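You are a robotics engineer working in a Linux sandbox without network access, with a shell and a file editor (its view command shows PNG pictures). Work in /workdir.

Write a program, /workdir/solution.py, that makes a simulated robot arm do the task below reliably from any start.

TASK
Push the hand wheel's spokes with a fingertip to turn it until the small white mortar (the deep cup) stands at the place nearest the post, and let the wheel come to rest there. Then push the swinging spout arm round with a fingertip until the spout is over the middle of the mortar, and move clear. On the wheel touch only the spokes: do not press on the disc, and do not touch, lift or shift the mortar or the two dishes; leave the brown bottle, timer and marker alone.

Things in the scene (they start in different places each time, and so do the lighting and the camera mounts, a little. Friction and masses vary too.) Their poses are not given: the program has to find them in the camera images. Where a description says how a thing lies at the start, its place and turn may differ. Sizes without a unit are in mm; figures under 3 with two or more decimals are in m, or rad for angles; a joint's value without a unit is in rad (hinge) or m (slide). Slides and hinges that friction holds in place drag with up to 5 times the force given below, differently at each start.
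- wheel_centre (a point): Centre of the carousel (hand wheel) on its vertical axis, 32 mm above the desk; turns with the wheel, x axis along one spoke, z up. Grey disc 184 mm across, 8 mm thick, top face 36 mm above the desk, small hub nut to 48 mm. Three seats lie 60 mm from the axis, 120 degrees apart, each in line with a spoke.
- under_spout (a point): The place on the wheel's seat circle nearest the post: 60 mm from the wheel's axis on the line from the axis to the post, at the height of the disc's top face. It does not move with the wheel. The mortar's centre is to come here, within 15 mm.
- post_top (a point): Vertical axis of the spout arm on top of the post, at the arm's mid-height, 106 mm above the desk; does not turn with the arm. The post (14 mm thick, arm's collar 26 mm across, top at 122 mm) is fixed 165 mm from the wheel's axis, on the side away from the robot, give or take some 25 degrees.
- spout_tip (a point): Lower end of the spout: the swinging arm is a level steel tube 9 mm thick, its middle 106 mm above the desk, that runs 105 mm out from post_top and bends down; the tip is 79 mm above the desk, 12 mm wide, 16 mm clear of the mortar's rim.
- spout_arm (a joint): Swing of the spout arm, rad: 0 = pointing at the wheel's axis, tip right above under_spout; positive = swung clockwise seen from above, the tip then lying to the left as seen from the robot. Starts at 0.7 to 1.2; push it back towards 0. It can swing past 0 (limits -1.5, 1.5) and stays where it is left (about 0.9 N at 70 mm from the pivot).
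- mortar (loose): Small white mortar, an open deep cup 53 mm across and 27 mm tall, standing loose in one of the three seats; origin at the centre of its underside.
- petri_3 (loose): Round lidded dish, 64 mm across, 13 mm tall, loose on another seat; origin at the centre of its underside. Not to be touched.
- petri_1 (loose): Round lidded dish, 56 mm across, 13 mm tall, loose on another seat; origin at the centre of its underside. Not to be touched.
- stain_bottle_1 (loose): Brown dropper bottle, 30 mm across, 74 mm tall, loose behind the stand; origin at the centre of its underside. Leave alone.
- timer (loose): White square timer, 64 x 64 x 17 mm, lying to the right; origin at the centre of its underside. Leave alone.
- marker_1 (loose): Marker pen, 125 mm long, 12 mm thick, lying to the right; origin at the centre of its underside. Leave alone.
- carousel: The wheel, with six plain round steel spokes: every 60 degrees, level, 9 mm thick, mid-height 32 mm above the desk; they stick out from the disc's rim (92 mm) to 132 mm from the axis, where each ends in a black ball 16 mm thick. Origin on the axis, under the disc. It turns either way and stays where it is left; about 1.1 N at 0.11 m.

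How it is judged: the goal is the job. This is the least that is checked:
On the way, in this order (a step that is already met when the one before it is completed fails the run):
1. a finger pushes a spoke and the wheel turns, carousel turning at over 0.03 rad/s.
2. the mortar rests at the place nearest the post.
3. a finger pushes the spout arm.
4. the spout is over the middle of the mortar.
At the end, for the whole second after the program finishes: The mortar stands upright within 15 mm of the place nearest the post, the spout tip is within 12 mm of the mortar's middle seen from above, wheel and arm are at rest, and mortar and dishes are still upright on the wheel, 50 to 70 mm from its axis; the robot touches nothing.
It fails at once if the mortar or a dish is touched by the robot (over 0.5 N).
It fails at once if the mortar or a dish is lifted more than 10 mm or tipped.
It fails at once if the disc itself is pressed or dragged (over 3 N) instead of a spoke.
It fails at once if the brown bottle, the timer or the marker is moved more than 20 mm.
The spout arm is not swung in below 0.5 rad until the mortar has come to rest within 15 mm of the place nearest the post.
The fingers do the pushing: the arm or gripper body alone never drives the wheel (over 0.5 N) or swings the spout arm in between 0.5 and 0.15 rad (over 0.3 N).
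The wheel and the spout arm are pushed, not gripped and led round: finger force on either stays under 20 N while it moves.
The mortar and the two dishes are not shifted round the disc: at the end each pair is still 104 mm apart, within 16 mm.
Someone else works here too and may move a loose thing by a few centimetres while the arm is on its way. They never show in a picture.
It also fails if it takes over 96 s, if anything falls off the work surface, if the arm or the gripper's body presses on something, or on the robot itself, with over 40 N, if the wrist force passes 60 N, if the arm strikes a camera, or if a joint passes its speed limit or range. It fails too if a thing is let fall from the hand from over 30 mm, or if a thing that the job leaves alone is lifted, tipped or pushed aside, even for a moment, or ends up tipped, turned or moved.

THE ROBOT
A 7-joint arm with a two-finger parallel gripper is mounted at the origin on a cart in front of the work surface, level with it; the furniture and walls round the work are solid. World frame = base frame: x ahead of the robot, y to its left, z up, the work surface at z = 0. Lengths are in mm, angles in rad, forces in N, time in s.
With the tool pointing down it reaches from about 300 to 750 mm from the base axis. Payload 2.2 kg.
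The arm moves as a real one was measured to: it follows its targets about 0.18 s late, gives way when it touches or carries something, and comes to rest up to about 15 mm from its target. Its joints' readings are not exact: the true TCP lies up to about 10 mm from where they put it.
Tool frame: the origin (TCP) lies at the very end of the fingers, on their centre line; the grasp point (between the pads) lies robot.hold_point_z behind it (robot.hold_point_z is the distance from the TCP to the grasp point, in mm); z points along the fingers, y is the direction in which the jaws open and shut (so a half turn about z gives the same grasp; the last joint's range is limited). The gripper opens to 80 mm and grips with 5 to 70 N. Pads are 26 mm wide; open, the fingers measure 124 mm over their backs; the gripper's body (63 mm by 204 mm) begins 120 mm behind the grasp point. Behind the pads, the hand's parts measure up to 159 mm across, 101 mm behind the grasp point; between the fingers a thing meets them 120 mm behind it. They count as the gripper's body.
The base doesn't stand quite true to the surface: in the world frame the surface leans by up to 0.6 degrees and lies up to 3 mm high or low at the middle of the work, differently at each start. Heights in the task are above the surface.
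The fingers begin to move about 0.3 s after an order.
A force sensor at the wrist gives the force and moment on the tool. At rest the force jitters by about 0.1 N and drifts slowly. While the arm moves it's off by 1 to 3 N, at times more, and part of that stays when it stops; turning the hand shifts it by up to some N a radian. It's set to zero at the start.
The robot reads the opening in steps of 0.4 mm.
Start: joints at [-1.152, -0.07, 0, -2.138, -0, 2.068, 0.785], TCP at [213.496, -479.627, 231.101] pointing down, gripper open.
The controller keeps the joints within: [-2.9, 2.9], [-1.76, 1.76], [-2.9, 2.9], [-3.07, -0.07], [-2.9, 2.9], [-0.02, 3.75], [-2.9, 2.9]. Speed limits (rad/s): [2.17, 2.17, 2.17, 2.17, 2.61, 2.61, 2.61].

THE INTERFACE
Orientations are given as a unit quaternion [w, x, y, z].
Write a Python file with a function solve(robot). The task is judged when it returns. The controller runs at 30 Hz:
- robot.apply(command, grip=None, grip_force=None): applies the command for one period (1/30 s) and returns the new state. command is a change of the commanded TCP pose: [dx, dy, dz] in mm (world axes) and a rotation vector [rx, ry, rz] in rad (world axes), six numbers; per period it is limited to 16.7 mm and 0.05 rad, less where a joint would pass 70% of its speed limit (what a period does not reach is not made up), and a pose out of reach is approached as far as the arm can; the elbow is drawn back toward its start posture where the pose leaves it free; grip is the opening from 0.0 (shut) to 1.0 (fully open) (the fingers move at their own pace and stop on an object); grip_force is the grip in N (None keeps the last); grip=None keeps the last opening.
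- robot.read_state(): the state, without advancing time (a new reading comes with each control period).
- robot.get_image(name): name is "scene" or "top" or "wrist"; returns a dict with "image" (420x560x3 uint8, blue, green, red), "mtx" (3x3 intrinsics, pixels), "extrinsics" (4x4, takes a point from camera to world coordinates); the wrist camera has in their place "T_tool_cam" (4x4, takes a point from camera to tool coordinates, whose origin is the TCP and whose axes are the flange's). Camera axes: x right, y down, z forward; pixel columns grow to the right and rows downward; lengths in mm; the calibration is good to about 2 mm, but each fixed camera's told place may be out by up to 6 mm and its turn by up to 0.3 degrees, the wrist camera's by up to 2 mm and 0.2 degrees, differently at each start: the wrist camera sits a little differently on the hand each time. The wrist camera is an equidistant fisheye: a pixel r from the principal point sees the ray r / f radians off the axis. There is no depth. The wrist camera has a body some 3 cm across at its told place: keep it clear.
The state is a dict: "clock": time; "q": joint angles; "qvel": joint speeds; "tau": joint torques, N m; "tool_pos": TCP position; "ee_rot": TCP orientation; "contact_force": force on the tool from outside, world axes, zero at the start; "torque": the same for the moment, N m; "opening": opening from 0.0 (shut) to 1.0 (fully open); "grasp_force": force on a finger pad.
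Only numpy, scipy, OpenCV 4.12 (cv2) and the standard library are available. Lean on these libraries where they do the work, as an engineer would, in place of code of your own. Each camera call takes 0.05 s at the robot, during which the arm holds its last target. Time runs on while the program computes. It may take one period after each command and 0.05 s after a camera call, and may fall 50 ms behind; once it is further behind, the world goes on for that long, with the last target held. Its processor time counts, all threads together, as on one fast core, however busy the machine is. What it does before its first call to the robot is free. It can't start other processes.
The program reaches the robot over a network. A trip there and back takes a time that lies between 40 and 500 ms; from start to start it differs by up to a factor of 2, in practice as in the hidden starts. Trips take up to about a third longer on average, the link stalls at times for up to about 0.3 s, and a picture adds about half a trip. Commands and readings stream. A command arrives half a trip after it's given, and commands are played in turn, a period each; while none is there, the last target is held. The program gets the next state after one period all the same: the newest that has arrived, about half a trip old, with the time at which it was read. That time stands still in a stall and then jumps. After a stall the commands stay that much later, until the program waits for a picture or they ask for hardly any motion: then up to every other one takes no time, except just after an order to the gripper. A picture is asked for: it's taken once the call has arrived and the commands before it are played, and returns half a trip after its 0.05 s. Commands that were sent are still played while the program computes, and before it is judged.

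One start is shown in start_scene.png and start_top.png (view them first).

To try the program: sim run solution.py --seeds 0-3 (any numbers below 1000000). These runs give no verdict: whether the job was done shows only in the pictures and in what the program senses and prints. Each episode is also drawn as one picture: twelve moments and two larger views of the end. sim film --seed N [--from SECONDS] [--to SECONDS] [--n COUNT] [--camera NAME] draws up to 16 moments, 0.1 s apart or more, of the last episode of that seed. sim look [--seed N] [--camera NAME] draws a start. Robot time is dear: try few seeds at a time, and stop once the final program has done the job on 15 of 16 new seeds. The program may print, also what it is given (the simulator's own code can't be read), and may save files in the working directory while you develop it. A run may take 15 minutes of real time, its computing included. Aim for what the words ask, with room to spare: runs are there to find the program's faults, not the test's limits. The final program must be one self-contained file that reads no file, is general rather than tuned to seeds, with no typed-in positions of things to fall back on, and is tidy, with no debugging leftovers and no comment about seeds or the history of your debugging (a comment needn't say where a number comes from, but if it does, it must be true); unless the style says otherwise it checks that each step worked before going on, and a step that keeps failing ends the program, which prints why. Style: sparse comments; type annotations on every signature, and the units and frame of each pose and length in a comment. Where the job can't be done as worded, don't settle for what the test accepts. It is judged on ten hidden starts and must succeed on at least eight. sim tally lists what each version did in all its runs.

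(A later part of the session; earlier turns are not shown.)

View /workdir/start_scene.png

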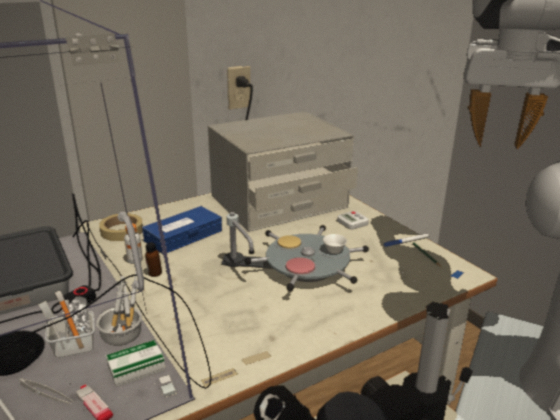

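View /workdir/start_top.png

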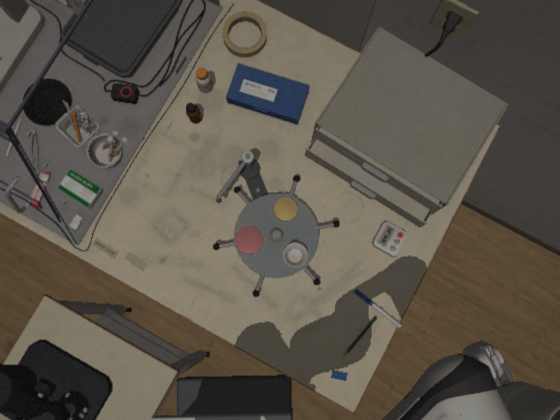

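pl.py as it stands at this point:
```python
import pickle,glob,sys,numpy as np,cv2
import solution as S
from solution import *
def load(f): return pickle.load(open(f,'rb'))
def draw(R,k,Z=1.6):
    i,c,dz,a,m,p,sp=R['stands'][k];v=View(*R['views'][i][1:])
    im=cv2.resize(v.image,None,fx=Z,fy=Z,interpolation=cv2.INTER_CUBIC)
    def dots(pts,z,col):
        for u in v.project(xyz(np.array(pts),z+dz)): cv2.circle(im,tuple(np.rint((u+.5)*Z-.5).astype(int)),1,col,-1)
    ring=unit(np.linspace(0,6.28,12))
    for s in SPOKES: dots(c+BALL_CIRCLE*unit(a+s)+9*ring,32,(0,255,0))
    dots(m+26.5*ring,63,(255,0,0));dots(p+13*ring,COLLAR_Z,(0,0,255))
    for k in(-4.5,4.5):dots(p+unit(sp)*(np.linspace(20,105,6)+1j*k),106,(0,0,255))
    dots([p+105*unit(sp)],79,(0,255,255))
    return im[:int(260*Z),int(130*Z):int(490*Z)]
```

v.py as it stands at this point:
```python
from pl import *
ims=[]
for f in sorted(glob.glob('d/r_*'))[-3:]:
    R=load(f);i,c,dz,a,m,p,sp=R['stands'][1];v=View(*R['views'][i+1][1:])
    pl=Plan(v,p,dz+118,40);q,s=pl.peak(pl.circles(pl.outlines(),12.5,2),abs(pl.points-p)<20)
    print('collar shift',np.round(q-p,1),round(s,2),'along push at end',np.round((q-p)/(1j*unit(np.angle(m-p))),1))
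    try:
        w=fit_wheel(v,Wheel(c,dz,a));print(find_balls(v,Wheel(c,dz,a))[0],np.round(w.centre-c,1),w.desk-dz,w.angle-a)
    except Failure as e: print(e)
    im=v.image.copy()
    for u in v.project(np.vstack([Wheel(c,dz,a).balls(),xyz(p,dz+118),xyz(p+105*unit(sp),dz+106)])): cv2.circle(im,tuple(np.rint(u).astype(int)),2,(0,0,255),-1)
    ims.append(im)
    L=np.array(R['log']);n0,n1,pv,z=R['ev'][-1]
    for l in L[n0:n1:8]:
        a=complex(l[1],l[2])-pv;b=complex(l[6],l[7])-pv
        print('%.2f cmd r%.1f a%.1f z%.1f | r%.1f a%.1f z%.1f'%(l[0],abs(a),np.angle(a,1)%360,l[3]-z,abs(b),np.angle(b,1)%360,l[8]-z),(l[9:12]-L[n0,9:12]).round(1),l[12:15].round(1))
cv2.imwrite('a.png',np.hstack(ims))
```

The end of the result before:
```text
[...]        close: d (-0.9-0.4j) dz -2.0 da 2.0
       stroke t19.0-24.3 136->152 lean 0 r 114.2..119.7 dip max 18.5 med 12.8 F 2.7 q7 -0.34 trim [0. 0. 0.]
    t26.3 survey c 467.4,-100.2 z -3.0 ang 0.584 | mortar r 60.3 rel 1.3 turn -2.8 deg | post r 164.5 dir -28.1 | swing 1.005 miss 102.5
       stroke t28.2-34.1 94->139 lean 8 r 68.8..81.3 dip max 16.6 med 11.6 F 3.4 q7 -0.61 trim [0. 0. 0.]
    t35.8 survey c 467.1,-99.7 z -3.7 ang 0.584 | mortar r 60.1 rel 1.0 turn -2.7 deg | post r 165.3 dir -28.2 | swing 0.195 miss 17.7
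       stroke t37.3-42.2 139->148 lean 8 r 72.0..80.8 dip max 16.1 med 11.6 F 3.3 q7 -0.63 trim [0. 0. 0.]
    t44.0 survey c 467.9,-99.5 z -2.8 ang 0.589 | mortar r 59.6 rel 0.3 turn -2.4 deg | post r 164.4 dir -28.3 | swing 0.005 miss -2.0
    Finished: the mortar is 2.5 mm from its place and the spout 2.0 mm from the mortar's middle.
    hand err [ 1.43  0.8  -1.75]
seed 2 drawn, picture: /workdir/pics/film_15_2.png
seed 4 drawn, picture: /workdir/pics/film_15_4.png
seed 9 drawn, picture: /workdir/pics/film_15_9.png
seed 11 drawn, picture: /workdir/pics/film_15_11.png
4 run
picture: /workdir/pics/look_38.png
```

```bash
cd /workdir; cat > v.py <<'E'
from pl import *
fs=sorted(glob.glob('d/r_*'))[-4:]
rows=[]
for f in fs:
    R=load(f);ims=[]
    for k in range(4):
        i,c,dz,a,m,p,sp=R['stands'][k];v=View(*R['views'][i][1:]);pl=Plan(v,p+50*unit(sp),dz+106,75,1/3)
        im=np.clip(np.exp(pl.log)-12,0,255).astype(np.uint8)
        def dots(pts,col):
            for q in pts:
                u=(q-pl.points[0,0])*3;cv2.circle(im,(round(u.imag),round(u.real)),1,col,-1)
        for o in(-4.5,4.5):dots(p+unit(sp)*(np.linspace(20,105,8)+1j*o),(0,0,255))
        ims.append(im)
    rows.append(np.hstack(ims))
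    if f in fs[:2]:
      L=np.array(R['log']);n0,n1,pv,z=[e for e in R['ev'] if e[3]>80][1]
      for l in L[n0+40:n1+12:4]:
        a=complex(l[1],l[2])-pv;b=complex(l[6],l[7])-pv
        print('%.2f cmd r%.1f a%.1f z%.1f | r%.1f a%.1f z%.1f'%(l[0],abs(a),np.angle(a,1)%360,l[3]-z,abs(b),np.angle(b,1)%360,l[8]-z),(l[9:12]-L[n0,9:12]).round(1),l[12:15].round(1))
      n0,n1,pv,z=[e for e in R['ev'] if e[3]>80][0]
      print('first')
      for l in L[n1-60:n1+12:4]:
        a=complex(l[1],l[2])-pv;b=complex(l[6],l[7])-pv
        print('%.2f cmd r%.1f a%.1f z%.1f | r%.1f a%.1f z%.1f'%(l[0],abs(a),np.angle(a,1)%360,l[3]-z,abs(b),np.angle(b,1)%360,l[8]-z),(l[9:12]-L[n0,9:12]).round(1),l[12:15].round(1))
cv2.imwrite('a.png',np.vstack(rows))
ims=[cv2.imread('pics/look_%d.png'%i)[100:360,100:380] for i in range(15,39)]
cv2.imwrite('b.png',cv2.convertScaleAbs(np.vstack([np.hstack(ims[i:i+6]) for i in range(0,24,6)]),alpha=1.5))
E
python3 v.py
```

View /workdir/a.png

View /workdir/b.png

```text
28.00 cmd r74.1 a166.1 z-8.0 | r77.7 a168.6 z8.4 [-0.3 -0.5  0.1] [-0.2  1.7  0. ]
28.13 cmd r73.8 a165.9 z-11.2 | r77.5 a168.0 z0.4 [-0.5 -0.9  0.1] [0.2 1.9 0.1]
28.27 cmd r73.7 a166.1 z-12.0 | r77.4 a167.5 z-5.9 [ 0.2  0.  -0.5] [0.6 2.1 0.1]
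28.40 cmd r73.4 a168.8 z-12.0 | r77.4 a167.2 z-9.6 [ 0.1  0.1 -0.1] [ 1.1  2.  -0.4]
28.53 cmd r72.8 a174.7 z-12.0 | r77.3 a167.1 z-11.0 [ 0.1 -0.2  0. ] [ 1.6  2.  -0.7]
28.67 cmd r71.8 a183.2 z-12.0 | r76.9 a167.8 z-11.0 [0.1 0.6 0.1] [ 2.1  1.9 -0.8]
28.80 cmd r71.1 a189.5 z-12.0 | r75.3 a172.0 z-11.0 [0.  0.3 0.7] [ 2.5  1.9 -0.9]
28.93 cmd r70.7 a192.5 z-12.0 | r73.7 a180.0 z-11.4 [-1.5 -1.3 -0.3] [ 2.7  1.9 -1.1]
29.07 cmd r70.7 a192.7 z-12.0 | r73.8 a186.0 z-11.3 [-0.6  1.5  1.2] [ 2.8  1.9 -1.1]
29.20 cmd r70.7 a192.7 z-12.0 | r73.7 a188.0 z-10.8 [-0.1  1.6  0.7] [ 2.8  1.9 -1.1]
29.33 cmd r70.7 a192.7 z-12.0 | r73.6 a188.2 z-10.9 [-0.5  1.6  1. ] [ 2.8  1.9 -1.1]
29.47 cmd r70.7 a192.7 z-12.0 | r73.5 a188.2 z-10.9 [-0.4  1.5  1.2] [ 2.8  1.9 -1.1]
29.60 cmd r70.7 a192.7 z-12.0 | r73.5 a188.2 z-10.9 [-0.4  1.5  1.3] [ 2.8  1.9 -1.1]
29.73 cmd r70.7 a192.7 z-12.0 | r73.5 a188.3 z-10.9 [-0.5  1.8  1.3] [ 4.3  0.  -1.5]
29.87 cmd r70.7 a192.7 z-12.0 | r73.5 a188.5 z-10.8 [-0.7  1.7  1.1] [ 6.1 -2.5 -2.1]
30.00 cmd r70.7 a192.7 z-12.0 | r72.9 a189.5 z-10.9 [-0.7  1.8  1.5] [ 6.6 -3.1 -2.2]
30.13 cmd r70.7 a192.7 z-12.0 | r72.0 a191.4 z-11.0 [-0.9  1.6  1.7] [ 6.6 -3.1 -2.2]
30.27 cmd r70.7 a192.7 z-12.0 | r71.3 a192.8 z-11.0 [-0.4  1.4  1.8] [ 6.6 -3.1 -2.2]
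30.40 cmd r70.7 a192.7 z-12.0 | r71.1 a193.1 z-11.0 [-0.9  1.2  1.6] [ 6.6 -3.1 -2.2]
30.53 cmd r70.7 a192.7 z-12.0 | r71.1 a193.1 z-10.9 [-1.2  1.1  1.7] [ 6.6 -3.1 -2.2]
30.67 cmd r66.4 a194.4 z-13.3 | r71.1 a193.1 z-10.9 [-1.   1.2  1.6] [0. 0. 0.]
30.80 cmd r72.0 a186.9 z-10.1 | r71.0 a193.0 z-10.9 [-1.   0.9  1.6] [0. 0. 0.]
30.93 cmd r77.3 a181.7 z-7.4 | r70.8 a192.1 z-10.7 [ 0.5 -0.1  0.6] [0. 0. 0.]
31.07 cmd r78.3 a180.9 z-4.5 | r70.1 a188.3 z-10.3 [0.4 0.4 0.1] [0. 0. 0.]
31.20 cmd r78.3 a180.9 z10.4 | r70.6 a183.2 z-10.4 [-0.6  0.4  0.1] [0. 0. 0.]
31.33 cmd r78.3 a180.9 z36.8 | r70.6 a181.4 z-8.4 [-0.7  0.4 -0.4] [0. 0. 0.]
31.47 cmd r78.3 a180.9 z55.0 | r68.6 a180.8 z2.4 [-0.3 -0.5  0. ] [0. 0. 0.]
31.60 cmd r78.7 a181.7 z60.9 | r68.5 a178.5 z25.0 [ 0.7  1.2 -0.7] [0. 0. 0.]
31.73 cmd r85.6 a192.0 z74.0 | r69.7 a177.7 z49.1 [-0.8  0.3  0.4] [0. 0. 0.]
31.87 cmd r107.6 a208.3 z102.1 | r72.9 a179.8 z61.9 [-0.5  0.5  0.1] [0. 0. 0.]
first
21.46 cmd r72.1 a180.4 z-12.0 | r66.2 a171.6 z-11.3 [0.6 2.2 2. ] [-4.   5.1  0.3]
21.59 cmd r72.1 a180.4 z-12.0 | r66.2 a171.6 z-11.3 [0.6 2.3 2. ] [-6.5  1.3 -0. ]
21.73 cmd r72.1 a180.4 z-12.0 | r66.3 a171.7 z-11.3 [0.9 2.7 2. ] [-9.8 -3.8 -0.4]
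21.86 cmd r72.1 a180.4 z-12.0 | r67.4 a173.7 z-11.7 [0.7 2.9 2.4] [-10.7  -5.1  -0.5]
21.99 cmd r72.1 a180.4 z-12.0 | r69.9 a177.6 z-12.4 [-0.   2.4  2.8] [-10.7  -5.1  -0.5]
22.12 cmd r72.1 a180.4 z-12.0 | r72.0 a180.2 z-12.8 [0.5 1.9 1.8] [-10.7  -5.1  -0.5]
22.26 cmd r72.1 a180.4 z-12.0 | r72.8 a180.7 z-13.0 [0.2 2.3 1.6] [-10.7  -5.1  -0.5]
22.39 cmd r72.1 a180.4 z-12.0 | r73.0 a180.7 z-13.1 [0.2 2.  1.8] [-10.7  -5.1  -0.5]
22.52 cmd r82.3 a182.1 z-11.8 | r73.1 a180.7 z-13.1 [0.4 1.9 1.8] [0. 0. 0.]
22.66 cmd r80.6 a175.5 z-9.3 | r73.1 a180.7 z-13.1 [0.3 1.8 1.7] [0. 0. 0.]
22.79 cmd r80.0 a169.9 z-7.3 | r73.0 a180.5 z-12.8 [-0.1  1.   1.3] [0. 0. 0.]
22.93 cmd r80.0 a169.0 z-4.5 | r73.3 a177.9 z-12.5 [-0.5  0.5 -0.9] [0. 0. 0.]
23.06 cmd r80.0 a169.0 z10.4 | r74.2 a172.9 z-12.0 [-0.1 -0.5  0.7] [0. 0. 0.]
23.19 cmd r80.0 a169.0 z36.8 | r74.1 a170.1 z-9.3 [-1.   0.3 -0.8] [0. 0. 0.]
23.32 cmd r80.0 a169.0 z55.0 | r73.1 a168.7 z1.6 [ 0.3 -0.2 -2.1] [0. 0. 0.]
23.46 cmd r80.1 a169.8 z60.8 | r73.7 a166.9 z24.2 [-0.5  0.3 -0.2] [0. 0. 0.]
23.59 cmd r83.2 a180.2 z71.8 | r75.1 a166.7 z48.2 [-0.3  1.   2.3] [0. 0. 0.]
23.73 cmd r97.6 a198.8 z95.5 | r77.3 a168.8 z61.0 [0.1 1.6 0.4] [0. 0. 0.]
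38.67 cmd r76.1 a109.0 z-8.0 | r75.3 a109.3 z11.4 [ 0.4 -0.6 -0.1] [2.6 3.7 0. ]
38.81 cmd r75.9 a108.8 z-11.2 | r74.8 a108.6 z3.5 [0.4 0.1 0.3] [ 2.4  4.  -0. ]
38.94 cmd r75.8 a109.0 z-12.0 | r74.6 a108.2 z-3.1 [ 0.9  0.2 -0. ] [ 2.2  4.2 -0.1]
39.08 cmd r75.7 a111.7 z-12.0 | r74.5 a107.9 z-7.4 [ 0.4 -0.9  0.4] [ 2.2  4.2 -0.1]
39.21 cmd r75.5 a117.7 z-12.0 | r74.6 a107.8 z-9.2 [0.5 0.  0.2] [ 2.2  4.2 -0.1]
39.34 cmd r75.1 a125.8 z-12.0 | r74.9 a108.2 z-10.1 [0.4 0.  1.2] [ 2.2  4.2 -0.1]
39.43 cmd r74.8 a131.2 z-12.0 | r75.5 a109.1 z-11.7 [0.8 0.4 0.3] [ 2.2  4.2 -0.1]
39.61 cmd r74.7 a133.2 z-12.0 | r74.3 a115.0 z-15.6 [-0.8  0.3  0.3] [2.1 4.2 0.1]
39.74 cmd r74.7 a133.2 z-12.0 | r72.6 a120.1 z-16.0 [-0.7  0.5  0.1] [2.1 4.3 0.2]
39.88 cmd r74.7 a133.2 z-12.0 | r72.0 a122.8 z-15.2 [ 1.   0.9 -0.6] [2.1 4.3 0.2]
40.01 cmd r74.7 a133.2 z-12.0 | r72.3 a123.6 z-14.3 [1.2 0.8 0.2] [2.1 4.3 0.2]
40.14 cmd r74.7 a133.2 z-12.0 | r72.6 a123.8 z-13.9 [ 1.4  0.8 -0.1] [2.1 4.3 0.2]
40.27 cmd r74.7 a133.2 z-12.0 | r72.6 a123.8 z-13.8 [ 1.4  0.7 -0.2] [2.1 4.3 0.2]
40.41 cmd r74.7 a133.2 z-12.0 | r72.6 a123.8 z-13.9 [ 1.4  0.8 -0.2] [-3.3  1.3  1.1]
40.54 cmd r74.7 a133.2 z-12.0 | r72.6 a124.0 z-13.9 [ 1.9  1.  -0.4] [-8.6 -1.6  2. ]
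40.67 cmd r74.7 a133.2 z-12.0 | r72.4 a125.9 z-13.6 [ 2.1  1.3 -0.2] [-8.6 -1.6  2. ]
40.81 cmd r74.7 a133.2 z-12.0 | r72.8 a129.5 z-12.8 [ 1.5  0.6 -0.4] [-8.6 -1.6  2. ]
40.94 cmd r74.7 a133.2 z-12.0 | r73.7 a131.6 z-11.8 [2.  1.3 0.4] [-8.6 -1.6  2. ]
41.08 cmd r74.7 a133.2 z-12.0 | r74.4 a132.2 z-11.3 [1.8 1.  0.2] [-8.6 -1.6  2. ]
41.21 cmd r74.7 a133.2 z-12.0 | r74.6 a132.3 z-11.3 [1.9 0.9 0.4] [-8.6 -1.6  2. ]
41.34 cmd r79.4 a135.1 z-9.3 | r74.6 a132.3 z-11.3 [1.9 0.9 0.4] [0. 0. 0.]
41.48 cmd r79.7 a126.7 z-7.9 | r74.6 a132.3 z-11.3 [1.9 0.9 0.4] [0. 0. 0.]
41.61 cmd r80.7 a121.9 z-7.1 | r74.7 a132.1 z-11.3 [ 1.1 -0.3  0.6] [0. 0. 0.]
41.74 cmd r80.8 a121.5 z-2.0 | r76.3 a130.5 z-11.2 [ 0.  -1.3  0.5] [0. 0. 0.]
41.88 cmd r80.8 a121.5 z16.2 | r79.7 a127.2 z-11.0 [-0.6 -0.5 -0.2] [0. 0. 0.]
42.01 cmd r80.8 a121.5 z42.6 | r80.5 a124.6 z-9.1 [-0.3  0.6 -1.3] [0. 0. 0.]
42.14 cmd r80.8 a121.5 z57.5 | r78.7 a122.5 z0.7 [-0.   1.4 -3. ] [0. 0. 0.]
42.27 cmd r81.1 a123.8 z63.8 | r78.5 a120.5 z22.8 [ 0.4  0.9 -1.4] [0. 0. 0.]
42.41 cmd r85.2 a136.5 z86.8 | r79.3 a119.2 z46.9 [1.  0.3 1.8] [0. 0. 0.]
42.54 cmd r102.5 a155.9 z130.2 | r81.1 a120.1 z60.4 [ 0.3 -1.2 -0.6] [0. 0. 0.]
first
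32.09 cmd r75.2 a122.8 z-12.0 | r71.6 a114.7 z-10.9 [2.1 0.4 0.7] [-0.4  3.2  1.3]
32.23 cmd r75.2 a122.8 z-12.0 | r71.6 a114.7 z-10.9 [2.1 0.4 0.7] [-5.8  2.3  0.7]
32.36 cmd r75.2 a122.8 z-12.0 | r71.7 a115.0 z-11.0 [2.6 0.3 0.9] [-9.9  1.6  0.3]
32.49 cmd r75.2 a122.8 z-12.0 | r72.5 a117.4 z-11.6 [2.2 0.9 0.6] [-9.9  1.6  0.3]
32.62 cmd r75.2 a122.8 z-12.0 | r73.9 a120.7 z-12.3 [1.8 0.5 0.5] [-9.9  1.6  0.3]
32.76 cmd r75.2 a122.8 z-12.0 | r75.1 a122.7 z-12.5 [1.5 0.8 0.3] [-9.9  1.6  0.3]
32.89 cmd r75.2 a122.8 z-12.0 | r75.8 a123.2 z-12.5 [1.7 0.7 0.5] [-9.9  1.6  0.3]
33.02 cmd r75.2 a122.8 z-12.0 | r76.1 a123.2 z-12.6 [1.6 0.6 0.6] [-9.9  1.6  0.3]
33.16 cmd r81.8 a126.0 z-11.1 | r76.2 a123.3 z-12.6 [1.7 0.8 0.5] [0. 0. 0.]
33.29 cmd r81.0 a118.5 z-9.0 | r76.2 a123.2 z-12.6 [1.6 0.7 0.4] [0. 0. 0.]
33.42 cmd r81.4 a112.3 z-7.3 | r76.6 a122.9 z-12.6 [0.7 0.1 0.3] [0. 0. 0.]
33.56 cmd r81.6 a111.3 z-4.5 | r78.7 a121.4 z-12.5 [-0.3 -0.8  0.2] [0. 0. 0.]
33.69 cmd r81.6 a111.3 z10.4 | r81.0 a117.8 z-10.6 [-0.   0.4 -0.9] [0. 0. 0.]
33.83 cmd r81.6 a111.3 z36.8 | r81.0 a114.8 z-7.7 [-0.2 -0.  -0.3] [0. 0. 0.]
33.96 cmd r81.6 a111.3 z55.0 | r79.7 a112.7 z-1.4 [ 0.   0.8 -1.1] [0. 0. 0.]
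34.09 cmd r81.4 a112.0 z61.2 | r79.8 a110.6 z16.8 [ 0.6 -1.5 -1.7] [0. 0. 0.]
34.23 cmd r81.2 a122.8 z77.3 | r80.6 a109.0 z41.4 [-1.1 -0.8  0.4] [0. 0. 0.]
34.36 cmd r89.8 a144.0 z112.0 | r81.9 a109.3 z57.7 [ 0.6 -0.1  1.7] [0. 0. 0.]
```

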